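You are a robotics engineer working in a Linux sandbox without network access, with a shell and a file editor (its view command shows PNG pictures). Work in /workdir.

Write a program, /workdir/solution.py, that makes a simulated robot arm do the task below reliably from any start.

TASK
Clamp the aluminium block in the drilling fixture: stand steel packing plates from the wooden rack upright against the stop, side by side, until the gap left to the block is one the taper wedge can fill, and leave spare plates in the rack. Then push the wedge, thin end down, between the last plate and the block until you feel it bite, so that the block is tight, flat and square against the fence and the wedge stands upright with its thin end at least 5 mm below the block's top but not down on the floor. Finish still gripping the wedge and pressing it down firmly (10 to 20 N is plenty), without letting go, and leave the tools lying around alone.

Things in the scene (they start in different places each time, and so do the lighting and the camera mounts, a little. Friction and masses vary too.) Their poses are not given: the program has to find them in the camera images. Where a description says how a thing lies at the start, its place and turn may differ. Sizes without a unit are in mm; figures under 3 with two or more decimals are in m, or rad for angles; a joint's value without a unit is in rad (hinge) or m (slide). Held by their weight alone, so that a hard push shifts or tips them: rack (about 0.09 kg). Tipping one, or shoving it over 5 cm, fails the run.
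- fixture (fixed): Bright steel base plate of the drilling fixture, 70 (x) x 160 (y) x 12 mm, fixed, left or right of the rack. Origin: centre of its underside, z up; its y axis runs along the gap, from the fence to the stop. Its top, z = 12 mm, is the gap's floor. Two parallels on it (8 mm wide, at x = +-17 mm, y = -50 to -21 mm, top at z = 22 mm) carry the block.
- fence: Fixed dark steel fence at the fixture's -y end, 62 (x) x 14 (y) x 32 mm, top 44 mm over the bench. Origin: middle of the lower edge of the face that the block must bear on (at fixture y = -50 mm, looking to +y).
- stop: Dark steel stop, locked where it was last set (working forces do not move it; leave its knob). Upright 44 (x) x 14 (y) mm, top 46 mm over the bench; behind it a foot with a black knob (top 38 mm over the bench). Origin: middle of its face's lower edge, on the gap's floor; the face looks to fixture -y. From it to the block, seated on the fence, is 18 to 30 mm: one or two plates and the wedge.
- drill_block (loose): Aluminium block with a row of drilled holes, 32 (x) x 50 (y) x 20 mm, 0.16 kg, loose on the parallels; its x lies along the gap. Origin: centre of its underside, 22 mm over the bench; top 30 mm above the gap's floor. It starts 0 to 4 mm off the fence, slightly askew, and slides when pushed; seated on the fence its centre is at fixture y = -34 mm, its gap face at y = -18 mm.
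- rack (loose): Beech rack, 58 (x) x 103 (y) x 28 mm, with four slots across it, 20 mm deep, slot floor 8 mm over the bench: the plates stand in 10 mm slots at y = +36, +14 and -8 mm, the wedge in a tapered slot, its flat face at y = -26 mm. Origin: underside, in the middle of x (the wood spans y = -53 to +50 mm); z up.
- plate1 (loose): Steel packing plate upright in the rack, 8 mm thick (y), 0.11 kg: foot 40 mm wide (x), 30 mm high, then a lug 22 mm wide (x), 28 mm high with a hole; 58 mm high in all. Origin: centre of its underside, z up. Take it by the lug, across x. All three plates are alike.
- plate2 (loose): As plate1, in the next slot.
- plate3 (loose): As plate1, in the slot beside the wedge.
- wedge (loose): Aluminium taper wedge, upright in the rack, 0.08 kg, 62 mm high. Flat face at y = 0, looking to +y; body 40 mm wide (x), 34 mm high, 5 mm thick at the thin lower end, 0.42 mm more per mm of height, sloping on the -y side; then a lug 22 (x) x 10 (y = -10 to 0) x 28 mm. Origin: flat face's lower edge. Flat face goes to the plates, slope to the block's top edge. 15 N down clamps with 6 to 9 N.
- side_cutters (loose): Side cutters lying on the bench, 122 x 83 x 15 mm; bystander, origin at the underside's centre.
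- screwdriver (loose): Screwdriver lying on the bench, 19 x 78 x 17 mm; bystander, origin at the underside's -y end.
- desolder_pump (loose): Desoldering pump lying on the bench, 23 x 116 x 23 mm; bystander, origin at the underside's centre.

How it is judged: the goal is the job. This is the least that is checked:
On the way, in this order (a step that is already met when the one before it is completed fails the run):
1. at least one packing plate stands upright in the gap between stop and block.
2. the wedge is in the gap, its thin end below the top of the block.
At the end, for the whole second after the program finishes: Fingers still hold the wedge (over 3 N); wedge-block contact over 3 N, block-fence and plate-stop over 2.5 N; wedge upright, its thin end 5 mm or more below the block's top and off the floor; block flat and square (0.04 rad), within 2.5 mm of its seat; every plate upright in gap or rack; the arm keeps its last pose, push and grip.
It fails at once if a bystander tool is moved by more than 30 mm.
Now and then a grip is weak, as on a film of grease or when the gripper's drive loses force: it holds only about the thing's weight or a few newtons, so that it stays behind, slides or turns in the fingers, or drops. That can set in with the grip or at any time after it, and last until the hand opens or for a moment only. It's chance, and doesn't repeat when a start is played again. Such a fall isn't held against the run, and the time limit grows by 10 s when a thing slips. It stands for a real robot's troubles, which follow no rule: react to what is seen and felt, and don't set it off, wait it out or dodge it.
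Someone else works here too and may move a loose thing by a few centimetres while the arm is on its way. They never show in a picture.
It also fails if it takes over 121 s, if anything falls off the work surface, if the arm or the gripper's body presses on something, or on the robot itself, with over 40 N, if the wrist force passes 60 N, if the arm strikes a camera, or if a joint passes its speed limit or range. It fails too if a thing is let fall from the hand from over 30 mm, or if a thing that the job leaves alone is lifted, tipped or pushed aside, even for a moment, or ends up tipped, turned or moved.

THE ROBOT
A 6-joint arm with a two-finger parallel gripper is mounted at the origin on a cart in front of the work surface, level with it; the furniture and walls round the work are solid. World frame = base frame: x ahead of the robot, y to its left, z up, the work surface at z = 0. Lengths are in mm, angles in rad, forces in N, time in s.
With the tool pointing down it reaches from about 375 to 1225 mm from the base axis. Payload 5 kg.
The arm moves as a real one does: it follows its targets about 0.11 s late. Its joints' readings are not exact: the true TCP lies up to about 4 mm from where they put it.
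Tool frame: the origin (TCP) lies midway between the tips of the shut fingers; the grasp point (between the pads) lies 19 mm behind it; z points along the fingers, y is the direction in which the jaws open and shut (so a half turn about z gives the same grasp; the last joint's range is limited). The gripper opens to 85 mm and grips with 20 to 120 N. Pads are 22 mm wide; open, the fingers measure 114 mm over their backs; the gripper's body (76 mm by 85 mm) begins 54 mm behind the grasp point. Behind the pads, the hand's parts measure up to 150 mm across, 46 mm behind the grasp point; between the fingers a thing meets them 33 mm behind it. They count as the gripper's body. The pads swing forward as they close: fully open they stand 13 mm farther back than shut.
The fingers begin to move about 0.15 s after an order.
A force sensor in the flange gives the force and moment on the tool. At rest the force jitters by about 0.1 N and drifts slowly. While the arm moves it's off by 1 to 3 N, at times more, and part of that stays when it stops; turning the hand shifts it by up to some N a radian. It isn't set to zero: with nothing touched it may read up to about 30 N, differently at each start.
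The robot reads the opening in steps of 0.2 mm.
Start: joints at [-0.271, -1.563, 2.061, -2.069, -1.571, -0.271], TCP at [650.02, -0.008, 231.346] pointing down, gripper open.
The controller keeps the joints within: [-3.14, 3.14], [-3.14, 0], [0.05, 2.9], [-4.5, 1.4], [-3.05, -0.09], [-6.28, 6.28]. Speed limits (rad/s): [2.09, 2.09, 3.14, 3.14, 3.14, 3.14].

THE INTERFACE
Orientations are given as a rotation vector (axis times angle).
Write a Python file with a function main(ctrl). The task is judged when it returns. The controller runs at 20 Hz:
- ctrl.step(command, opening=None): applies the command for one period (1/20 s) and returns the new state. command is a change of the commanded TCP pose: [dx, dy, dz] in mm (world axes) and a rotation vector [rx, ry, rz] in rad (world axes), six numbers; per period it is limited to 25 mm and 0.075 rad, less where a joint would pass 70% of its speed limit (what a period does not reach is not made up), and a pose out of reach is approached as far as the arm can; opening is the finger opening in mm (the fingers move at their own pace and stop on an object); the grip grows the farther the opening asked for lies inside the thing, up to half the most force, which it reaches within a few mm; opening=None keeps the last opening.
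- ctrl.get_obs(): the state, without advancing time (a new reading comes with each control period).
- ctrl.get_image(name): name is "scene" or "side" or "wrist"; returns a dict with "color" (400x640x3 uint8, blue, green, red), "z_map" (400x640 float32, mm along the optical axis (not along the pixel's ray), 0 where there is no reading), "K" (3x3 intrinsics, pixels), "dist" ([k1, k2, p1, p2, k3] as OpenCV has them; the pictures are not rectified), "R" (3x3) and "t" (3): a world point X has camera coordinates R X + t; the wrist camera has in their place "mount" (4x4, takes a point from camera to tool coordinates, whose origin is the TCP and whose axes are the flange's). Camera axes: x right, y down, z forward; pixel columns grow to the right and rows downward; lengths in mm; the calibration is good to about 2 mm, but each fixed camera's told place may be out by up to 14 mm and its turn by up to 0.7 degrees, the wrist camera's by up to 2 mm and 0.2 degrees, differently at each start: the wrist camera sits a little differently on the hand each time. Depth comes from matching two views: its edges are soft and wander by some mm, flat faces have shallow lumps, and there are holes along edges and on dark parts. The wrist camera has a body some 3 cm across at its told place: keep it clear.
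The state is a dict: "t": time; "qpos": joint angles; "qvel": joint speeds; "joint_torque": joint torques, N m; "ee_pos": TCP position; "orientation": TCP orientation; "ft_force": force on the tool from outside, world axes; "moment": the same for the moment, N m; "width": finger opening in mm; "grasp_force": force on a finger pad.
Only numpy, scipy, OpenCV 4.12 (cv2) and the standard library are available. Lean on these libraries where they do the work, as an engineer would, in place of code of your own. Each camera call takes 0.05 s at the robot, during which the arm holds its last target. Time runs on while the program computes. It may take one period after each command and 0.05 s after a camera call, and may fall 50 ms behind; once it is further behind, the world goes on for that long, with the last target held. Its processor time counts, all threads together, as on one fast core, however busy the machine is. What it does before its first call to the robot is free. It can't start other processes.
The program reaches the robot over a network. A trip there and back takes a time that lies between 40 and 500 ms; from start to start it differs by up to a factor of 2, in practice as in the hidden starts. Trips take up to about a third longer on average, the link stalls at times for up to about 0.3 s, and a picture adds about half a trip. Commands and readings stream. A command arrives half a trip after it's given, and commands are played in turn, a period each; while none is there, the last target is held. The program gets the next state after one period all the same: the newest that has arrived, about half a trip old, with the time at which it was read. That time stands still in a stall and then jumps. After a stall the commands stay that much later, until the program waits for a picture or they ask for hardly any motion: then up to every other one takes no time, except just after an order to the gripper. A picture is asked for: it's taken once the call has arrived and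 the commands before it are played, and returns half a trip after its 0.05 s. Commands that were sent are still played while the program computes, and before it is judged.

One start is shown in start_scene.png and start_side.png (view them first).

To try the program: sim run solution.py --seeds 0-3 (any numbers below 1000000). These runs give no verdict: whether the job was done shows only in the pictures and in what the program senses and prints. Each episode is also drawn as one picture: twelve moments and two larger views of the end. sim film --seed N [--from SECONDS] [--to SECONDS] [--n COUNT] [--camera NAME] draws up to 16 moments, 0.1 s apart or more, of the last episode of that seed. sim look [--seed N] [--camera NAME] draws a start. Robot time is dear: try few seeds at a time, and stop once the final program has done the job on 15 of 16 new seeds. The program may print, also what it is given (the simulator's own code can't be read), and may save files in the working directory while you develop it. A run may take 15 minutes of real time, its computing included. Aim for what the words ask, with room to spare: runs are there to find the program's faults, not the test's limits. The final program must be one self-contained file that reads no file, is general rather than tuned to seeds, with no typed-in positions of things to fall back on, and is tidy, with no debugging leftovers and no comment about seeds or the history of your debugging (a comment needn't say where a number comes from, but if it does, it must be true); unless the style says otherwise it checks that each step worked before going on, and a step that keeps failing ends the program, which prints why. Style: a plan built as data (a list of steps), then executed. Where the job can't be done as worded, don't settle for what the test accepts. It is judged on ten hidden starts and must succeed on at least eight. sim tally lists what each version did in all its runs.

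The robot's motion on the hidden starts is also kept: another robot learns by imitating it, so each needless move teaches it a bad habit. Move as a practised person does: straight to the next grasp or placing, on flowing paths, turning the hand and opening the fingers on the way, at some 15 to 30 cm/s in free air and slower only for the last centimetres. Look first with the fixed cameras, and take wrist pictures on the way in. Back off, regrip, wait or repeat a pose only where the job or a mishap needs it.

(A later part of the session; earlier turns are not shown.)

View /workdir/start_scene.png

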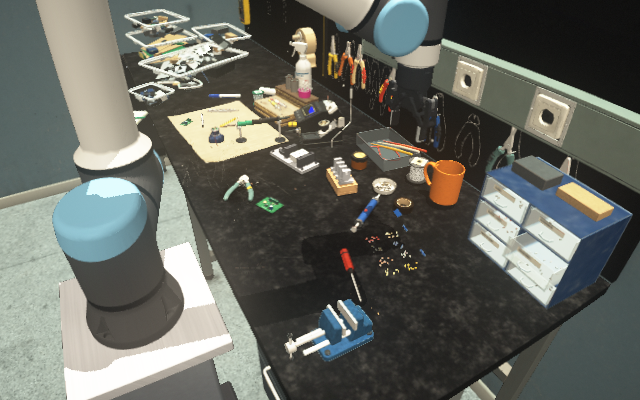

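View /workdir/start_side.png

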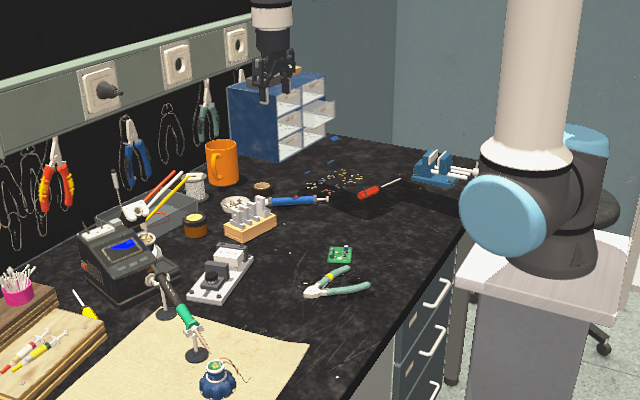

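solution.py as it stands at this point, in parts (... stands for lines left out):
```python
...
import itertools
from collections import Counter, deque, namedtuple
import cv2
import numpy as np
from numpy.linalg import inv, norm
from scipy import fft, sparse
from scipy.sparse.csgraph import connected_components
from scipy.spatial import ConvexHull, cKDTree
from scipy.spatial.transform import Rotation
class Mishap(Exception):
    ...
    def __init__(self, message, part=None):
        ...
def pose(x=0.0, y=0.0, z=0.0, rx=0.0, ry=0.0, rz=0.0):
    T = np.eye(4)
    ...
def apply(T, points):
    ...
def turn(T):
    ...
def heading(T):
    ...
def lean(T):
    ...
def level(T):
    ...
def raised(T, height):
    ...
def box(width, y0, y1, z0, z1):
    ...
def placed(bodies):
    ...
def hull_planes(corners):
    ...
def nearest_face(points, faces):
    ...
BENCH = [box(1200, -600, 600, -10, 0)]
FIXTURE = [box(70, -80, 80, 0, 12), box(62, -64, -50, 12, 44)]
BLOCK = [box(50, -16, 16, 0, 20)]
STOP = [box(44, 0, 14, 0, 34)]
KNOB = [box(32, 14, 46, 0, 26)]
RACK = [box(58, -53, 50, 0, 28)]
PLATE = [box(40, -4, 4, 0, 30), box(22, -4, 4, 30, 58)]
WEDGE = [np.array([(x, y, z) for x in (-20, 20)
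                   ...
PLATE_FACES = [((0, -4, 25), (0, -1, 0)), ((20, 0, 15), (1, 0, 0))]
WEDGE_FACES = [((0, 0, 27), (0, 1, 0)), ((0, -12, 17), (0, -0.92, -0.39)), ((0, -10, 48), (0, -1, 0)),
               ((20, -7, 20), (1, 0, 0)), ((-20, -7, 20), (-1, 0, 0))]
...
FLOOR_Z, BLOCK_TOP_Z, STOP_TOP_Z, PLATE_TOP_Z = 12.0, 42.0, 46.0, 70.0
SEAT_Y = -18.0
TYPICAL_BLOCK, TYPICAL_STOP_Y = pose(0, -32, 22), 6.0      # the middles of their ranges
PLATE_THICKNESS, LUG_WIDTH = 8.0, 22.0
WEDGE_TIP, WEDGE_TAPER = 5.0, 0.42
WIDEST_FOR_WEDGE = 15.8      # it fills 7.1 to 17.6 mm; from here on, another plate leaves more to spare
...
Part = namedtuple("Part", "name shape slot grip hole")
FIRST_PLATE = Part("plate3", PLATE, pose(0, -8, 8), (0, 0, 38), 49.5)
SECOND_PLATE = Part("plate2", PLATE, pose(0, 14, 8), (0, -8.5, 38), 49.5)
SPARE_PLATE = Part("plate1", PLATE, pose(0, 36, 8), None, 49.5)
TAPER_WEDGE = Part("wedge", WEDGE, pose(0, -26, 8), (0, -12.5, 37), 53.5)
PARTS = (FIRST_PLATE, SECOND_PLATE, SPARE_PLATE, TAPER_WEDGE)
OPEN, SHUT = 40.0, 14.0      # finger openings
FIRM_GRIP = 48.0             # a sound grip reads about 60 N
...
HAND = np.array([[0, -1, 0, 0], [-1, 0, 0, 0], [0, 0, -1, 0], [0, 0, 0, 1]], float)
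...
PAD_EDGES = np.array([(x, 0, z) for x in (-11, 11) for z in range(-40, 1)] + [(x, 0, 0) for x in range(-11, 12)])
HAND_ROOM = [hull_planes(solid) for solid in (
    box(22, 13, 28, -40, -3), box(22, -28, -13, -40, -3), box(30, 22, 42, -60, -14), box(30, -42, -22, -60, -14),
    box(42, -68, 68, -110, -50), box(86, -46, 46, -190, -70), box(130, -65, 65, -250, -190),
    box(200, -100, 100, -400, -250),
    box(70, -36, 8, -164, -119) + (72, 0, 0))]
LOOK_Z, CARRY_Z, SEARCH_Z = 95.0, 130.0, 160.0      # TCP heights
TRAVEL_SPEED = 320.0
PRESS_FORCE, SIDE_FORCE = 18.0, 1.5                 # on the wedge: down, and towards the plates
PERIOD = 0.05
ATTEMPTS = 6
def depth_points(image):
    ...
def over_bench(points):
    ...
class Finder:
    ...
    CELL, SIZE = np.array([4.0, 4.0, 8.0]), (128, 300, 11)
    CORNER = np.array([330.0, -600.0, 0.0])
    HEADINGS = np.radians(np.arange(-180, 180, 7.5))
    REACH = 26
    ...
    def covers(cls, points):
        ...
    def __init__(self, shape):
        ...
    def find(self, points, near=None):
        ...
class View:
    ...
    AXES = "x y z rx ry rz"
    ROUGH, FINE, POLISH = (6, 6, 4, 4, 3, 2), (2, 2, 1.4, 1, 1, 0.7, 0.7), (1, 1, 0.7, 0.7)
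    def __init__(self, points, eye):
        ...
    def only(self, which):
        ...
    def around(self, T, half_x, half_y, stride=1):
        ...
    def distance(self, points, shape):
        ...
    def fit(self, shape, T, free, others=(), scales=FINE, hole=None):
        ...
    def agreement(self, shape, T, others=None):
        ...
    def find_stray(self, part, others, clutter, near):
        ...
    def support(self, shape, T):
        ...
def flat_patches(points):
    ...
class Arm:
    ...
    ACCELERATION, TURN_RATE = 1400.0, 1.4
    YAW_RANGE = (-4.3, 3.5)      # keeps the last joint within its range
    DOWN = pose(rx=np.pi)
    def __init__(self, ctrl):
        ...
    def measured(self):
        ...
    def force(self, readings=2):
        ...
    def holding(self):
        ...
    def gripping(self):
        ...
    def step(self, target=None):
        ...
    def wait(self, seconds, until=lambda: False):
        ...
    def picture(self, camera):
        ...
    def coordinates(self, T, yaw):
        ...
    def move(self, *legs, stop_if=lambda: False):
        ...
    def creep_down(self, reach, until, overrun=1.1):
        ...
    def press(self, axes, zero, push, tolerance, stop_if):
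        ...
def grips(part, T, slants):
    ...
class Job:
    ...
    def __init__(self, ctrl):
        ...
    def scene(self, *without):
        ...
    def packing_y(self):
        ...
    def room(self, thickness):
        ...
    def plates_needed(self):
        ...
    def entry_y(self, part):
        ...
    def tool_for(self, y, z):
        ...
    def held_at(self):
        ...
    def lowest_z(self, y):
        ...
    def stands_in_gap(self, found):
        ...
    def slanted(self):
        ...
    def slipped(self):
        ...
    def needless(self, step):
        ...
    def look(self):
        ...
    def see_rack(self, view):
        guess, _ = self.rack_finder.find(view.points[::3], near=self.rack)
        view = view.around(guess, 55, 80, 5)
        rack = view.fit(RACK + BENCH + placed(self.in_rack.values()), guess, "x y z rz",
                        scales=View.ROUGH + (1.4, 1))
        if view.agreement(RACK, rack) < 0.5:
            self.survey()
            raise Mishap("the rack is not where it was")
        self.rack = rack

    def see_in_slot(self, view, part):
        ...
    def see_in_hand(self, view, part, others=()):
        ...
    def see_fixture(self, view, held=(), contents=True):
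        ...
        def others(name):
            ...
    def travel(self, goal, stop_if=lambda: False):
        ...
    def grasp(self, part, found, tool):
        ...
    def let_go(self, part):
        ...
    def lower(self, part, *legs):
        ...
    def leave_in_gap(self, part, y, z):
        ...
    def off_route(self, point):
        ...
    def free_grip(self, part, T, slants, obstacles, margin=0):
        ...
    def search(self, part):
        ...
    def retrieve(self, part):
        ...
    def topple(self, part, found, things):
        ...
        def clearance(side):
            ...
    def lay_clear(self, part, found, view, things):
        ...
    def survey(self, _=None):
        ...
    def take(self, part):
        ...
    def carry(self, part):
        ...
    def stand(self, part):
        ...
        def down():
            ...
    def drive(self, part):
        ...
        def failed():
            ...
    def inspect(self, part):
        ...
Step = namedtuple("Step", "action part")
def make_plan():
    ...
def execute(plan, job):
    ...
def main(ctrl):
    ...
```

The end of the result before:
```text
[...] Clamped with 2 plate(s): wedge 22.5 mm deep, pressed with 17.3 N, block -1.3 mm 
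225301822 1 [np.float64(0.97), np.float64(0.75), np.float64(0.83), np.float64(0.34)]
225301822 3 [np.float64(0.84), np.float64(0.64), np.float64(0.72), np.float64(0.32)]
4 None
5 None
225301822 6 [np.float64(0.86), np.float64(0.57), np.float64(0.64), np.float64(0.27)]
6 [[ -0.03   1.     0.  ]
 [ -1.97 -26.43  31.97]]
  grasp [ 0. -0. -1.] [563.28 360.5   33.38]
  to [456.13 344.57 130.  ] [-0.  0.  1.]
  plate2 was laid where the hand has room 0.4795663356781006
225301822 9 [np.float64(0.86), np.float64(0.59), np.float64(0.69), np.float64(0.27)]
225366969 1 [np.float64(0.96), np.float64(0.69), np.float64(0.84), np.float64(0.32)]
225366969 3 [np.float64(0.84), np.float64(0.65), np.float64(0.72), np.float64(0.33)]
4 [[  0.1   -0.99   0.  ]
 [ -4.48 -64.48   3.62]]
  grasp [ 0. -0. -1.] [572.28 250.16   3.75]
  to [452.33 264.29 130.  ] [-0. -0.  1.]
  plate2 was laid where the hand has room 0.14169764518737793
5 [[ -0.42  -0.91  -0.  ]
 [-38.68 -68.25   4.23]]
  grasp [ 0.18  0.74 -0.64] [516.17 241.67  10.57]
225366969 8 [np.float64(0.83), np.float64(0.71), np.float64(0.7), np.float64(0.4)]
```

```bash
cd /workdir; sed -i 's/view.agreement(RACK, rack) < 0.5:/view.agreement(RACK, rack) < 0.55:/' solution.py; ./mkdev.sh "$(cat drop.txt)
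D=Drop(99,random.SystemRandom().randint(14,40));HOOK.append(D)
_t=Job.take
def take(s,p):
    if p is TAPER_WEDGE and D.nth==99: D.nth=D.n+1
    _t(s,p)
Job.take=take"; sim run dev.py --seeds 20-25 | cut -c1-230
```

```text
seed 20: ran (30.07 s, 4.68 s of it while the program computed)
  peaks (forces smoothed over 0.04 s; joint_speed as a share of its limit): {'wrist_N': 7.55, 'joint_speed': 0.47}
  printed:
      DROP 2 23 15.2333
    16.8 s, carry: wedge slipped out of the fingers
       stray (array([127.49, -52.28,  19.16]), 'x', array([0.  , 0.09, 1.  ]), 'z', array([-1.,  0.,  0.]))
    18.1 s, take: wedge lies where the fingers cannot get at it
       stray (array([127.48, -51.25,  19.73]), 'x', array([-0.  , -0.02,  1.  ]), 'z', array([-1.  , -0.01, -0.  ]))
    20.6 s, take: wedge lies where the fingers cannot get at it
       stray (array([127.33, -51.29,  19.52]), 'x', array([ 0., -0.,  1.]), 'z', array([-1.  , -0.01,  0.  ]))
    22.5 s, take: wedge lies where the fingers cannot get at it
       stray (array([127.26, -51.27,  19.48]), 'x', array([ 0., -0.,  1.]), 'z', array([-1.  , -0.01,  0.  ]))
    24.3 s, take: wedge lies where the fingers cannot get at it
       stray (array([127.29, -51.18,  19.51]), 'x', array([ 0., -0.,  1.]), 'z', array([-1.  , -0.01,  0.  ]))
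    26.1 s, take: wedge lies where the fingers cannot get at it
    Giving up, as this keeps failing: wedge lies where the fingers cannot get at it
    END t 26.1 lag 0.59 G 23.75 plates [array([ 0.01, -0.22])] push [-0.59  0.81  0.63] [-0.49  0.75  0.59] grip 0 pred depth 24.7
    WEAK [(15.87, 23.3, 0, 130), (15.98, 23.5, 0, 130), (16.07, 23.5, 0, 130)] (16.07, 23.5, 0, 130)
    data/run_225533899.pkl
seed 21: ran (63.86 s, 3.01 s of it while the program computed)
  peaks (forces smoothed over 0.04 s; joint_speed as a share of its limit): {'wrist_N': 17.89, 'joint_speed': 0.57}
  printed:
      DROP 3 15 25.1083
    26.2 s, carry: wedge slipped out of the fingers
       stray (array([-31.02, 123.12,   4.23]), 'x', array([-0.64, -0.77,  0.  ]), 'z', array([-0.71,  0.59,  0.39]))
    37.7 s, drive: wedge was put down in the gap for a better grip
       stray (array([-1.56, -7.97, 28.6 ]), 'x', array([ 1.  ,  0.01, -0.02]), 'z', array([0.02, 0.02, 1.  ]))
    46.6 s, drive: the wedge did not bite, or the grip on it gave way
       stray (array([-0.8 , -7.57, 28.97]), 'x', array([ 1.  ,  0.  , -0.01]), 'z', array([0.01, 0.  , 1.  ]))
    51.0 s, drive: the wedge did not bite, or the grip on it gave way
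       stray (array([-0.78, -7.97, 28.94]), 'x', array([ 1.  ,  0.01, -0.  ]), 'z', array([0.  , 0.01, 1.  ]))
    Clamped with 2 plate(s): wedge 14.7 mm deep, pressed with 17.4 N, block -0.8 mm from its seat
    END t 60.9 lag 0.55 G 26.48 plates [array([-0.36, -0.05]), array([ 0.25, -0.56])] push [  3.31   1.07 -17.41] [  3.38   0.96 -17.56] grip 62 pred depth 12.0
    WEAK [(6.76, 21.5, 15, 130), (25.67, 21.1, 37, 130), (25.75, 23.5, 0, 130), (25.86, 23.5, 0, 130), (25.96, 17.5, 0, 130), (26.07, 14.0, 0, 130), (26.17, 14.0, 0, 130), (46.4, 21.8, 9, 68)] (46.4, 21.8, 9, 68)
    data/run_225575223.pkl
seed 22: ran (70.26 s, 3.54 s of it while the program computed)
  peaks (forces smoothed over 0.04 s; joint_speed as a share of its limit): {'wrist_N': 18.13, 'joint_speed': 0.47}
  printed:
      DROP 3 27 23.8167
    24.8 s, carry: wedge slipped out of the fingers
       stray (array([ 57.7 , -69.05,  19.98]), 'x', array([-0.  ,  0.01, -1.  ]), 'z', array([ 0.97, -0.25, -0.  ]))
    29.6 s, take: wedge stood on its edge and was pushed over
       stray (array([ 63.05, -48.66,   0.04]), 'x', array([-0.28, -0.96,  0.  ]), 'z', array([ 0.96, -0.28, -0.  ]))
    40.8 s, take: wedge was laid where the hand has room
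       stray (array([-100.59, -104.04,    0.09]), 'x', array([ 1., -0., -0.]), 'z', array([0., 1., 0.]))
    47.2 s, carry: wedge slipped out of the fingers
       stray (array([-100.88, -104.1 ,   -0.14]), 'x', array([1., 0., 0.]), 'z', array([-0.,  1.,  0.]))
    57.5 s, drive: wedge was put down in the gap for a better grip
       stray (array([-0.14, -9.31, 32.2 ]), 'x', array([ 1.  ,  0.02, -0.  ]), 'z', array([0.  , 0.01, 1.  ]))
    Clamped with 2 plate(s): wedge 11.4 mm deep, pressed with 17.6 N, block -0.6 mm from its seat
    END t 67.4 lag 0.40 G 25.22 plates [array([-0.07, -0.51]), array([ 0.12, -1.47])] push [  2.66   1.02 -17.63] [  2.66   1.02 -17.54] grip 62 pred depth 7.1
    WEAK [(24.27, 23.3, 0, 130), (24.35, 23.5, 0, 130), (24.47, 23.5, 0, 130), (24.56, 14.4, 0, 130), (24.66, 14.0, 0, 130), (24.77, 14.0, 0, 130), (46.7, 21.8, 4, 10), (46.82, 21.8, 4, 12)] (47.17, 14.0, 0, 65)
    data/run_225590585.pkl
seed 23: ran (43.65 s, 1.77 s of it while the program computed)
  peaks (forces smoothed over 0.04 s; joint_speed as a share of its limit): {'wrist_N': 7.95, 'joint_speed': 0.61}
  printed:
      DROP 3 31 25.1917
    26.3 s, carry: wedge slipped out of the fingers
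       stray (array([-10.15, -26.62,  48.51]), 'x', array([ 1.  , -0.03,  0.  ]), 'z', array([-0.03, -0.92,  0.39]))
    36.2 s, drive: there is no room for the wedge
    37.3 s, drive: there is no room for the wedge
    38.3 s, drive: there is no room for the wedge
    39.4 s, drive: there is no room for the wedge
    40.6 s, drive: there is no room for the wedge
    Giving up, as this keeps failing: there is no room for the wedge
    END t 40.6 lag 0.55 G 24.09 plates [array([-0.36, -0.58]), array([-0.34, -0.33])] push [-0.13 -0.51  6.56] [-0.3  -0.5   6.42] grip 59 pred depth 6.1
    data/run_225548217.pkl
seed 24: ran (43.69 s, 1.68 s of it while the program computed)
  peaks (forces smoothed over 0.04 s; joint_speed as a share of its limit): {'wrist_N': 19.07, 'joint_speed': 0.49}
  printed:
      DROP 3 36 25.8917
    27.0 s, carry: wedge slipped out of the fingers
       stray (array([-0.1 , -6.17, 24.44]), 'x', array([ 1.  ,  0.  , -0.03]), 'z', array([0.03, 0.02, 1.  ]))
    31.2 s, drive: the wedge did not bite, or the grip on it gave way
       stray (array([-0.09, -5.89, 25.22]), 'x', array([1., 0., 0.]), 'z', array([-0.  ,  0.01,  1.  ]))
    Clamped with 2 plate(s): wedge 18.4 mm deep, pressed with 17.2 N, block -0.4 mm from its seat
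    END t 40.6 lag 0.60 G 27.24 plates [array([0.41, 0.52]), array([0.  , 0.55])] push [  3.58   1.07 -17.23] [  3.5    1.2  -17.25] grip 66 pred depth 16.2
    WEAK [(30.97, 21.8, 10, 62)] (30.97, 21.8, 10, 62)
    data/run_225599067.pkl
seed 25: ran (25.78 s, 2.92 s of it while the program computed)
  peaks (forces smoothed over 0.04 s; joint_speed as a share of its limit): {'wrist_N': 5.91, 'joint_speed': 0.53}
  printed:
      DROP 2 21 14.1167
    15.5 s, carry: wedge slipped out of the fingers
       stray (array([-23.78, 124.6 ,  -0.14]), 'x', array([ 1.  , -0.07,  0.01]), 'z', array([ 0.07,  1.  , -0.  ]))
    16.6 s, take: wedge lies where the fingers cannot get at it
       stray (array([-24.05, 125.28,   0.15]), 'x', array([ 1.  , -0.08,  0.  ]), 'z', array([0.08, 1.  , 0.  ]))
    18.6 s, take: wedge lies where the fingers cannot get at it
       stray (array([-23.2 , 125.38,  -0.09]), 'x', array([ 1.  , -0.08,  0.  ]), 'z', array([0.08, 1.  , 0.  ]))
    19.9 s, take: wedge lies where the fingers cannot get at it
       stray (array([-23.84, 125.23,  -0.12]), 'x', array([ 1.  , -0.08,  0.  ]), 'z', array([ 0.08,  1.  , -0.  ]))
    21.2 s, take: wedge lies where the fingers cannot get at it
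       stray (array([-23.88, 125.06,  -0.21]), 'x', array([ 1.  , -0.08, -0.  ]), 'z', array([ 0.08,  1.  , -0.  ]))
    22.4 s, take: wedge lies where the fingers cannot get at it
    Giving up, as this keeps failing: wedge lies where the fingers cannot get at it
    END t 22.4 lag 0.45 G 21.45 plates [array([ 0.11, -0.67])] push [-0.28  0.19  0.72] [-0.17  0.09  0.69] grip 0 pred depth 18.5
    WEAK [(14.63, 23.5, 0, 130), (14.72, 23.5, 0, 130), (14.83, 22.2, 0, 130), (14.93, 14.0, 0, 130), (15.03, 14.0, 0, 130)] (15.03, 14.0, 0, 130)
    data/run_225592143.pkl
seed 20 drawn, picture: /workdir/pics/film_48_20.png
seed 21 drawn, picture: /workdir/pics/film_48_21.png
seed 22 drawn, picture: /workdir/pics/film_48_22.png
seed 23 drawn, picture: /workdir/pics/film_48_23.png
seed 24 drawn, picture: /workdir/pics/film_48_24.png
seed 25 drawn, picture: /workdir/pics/film_48_25.png
6 run
```

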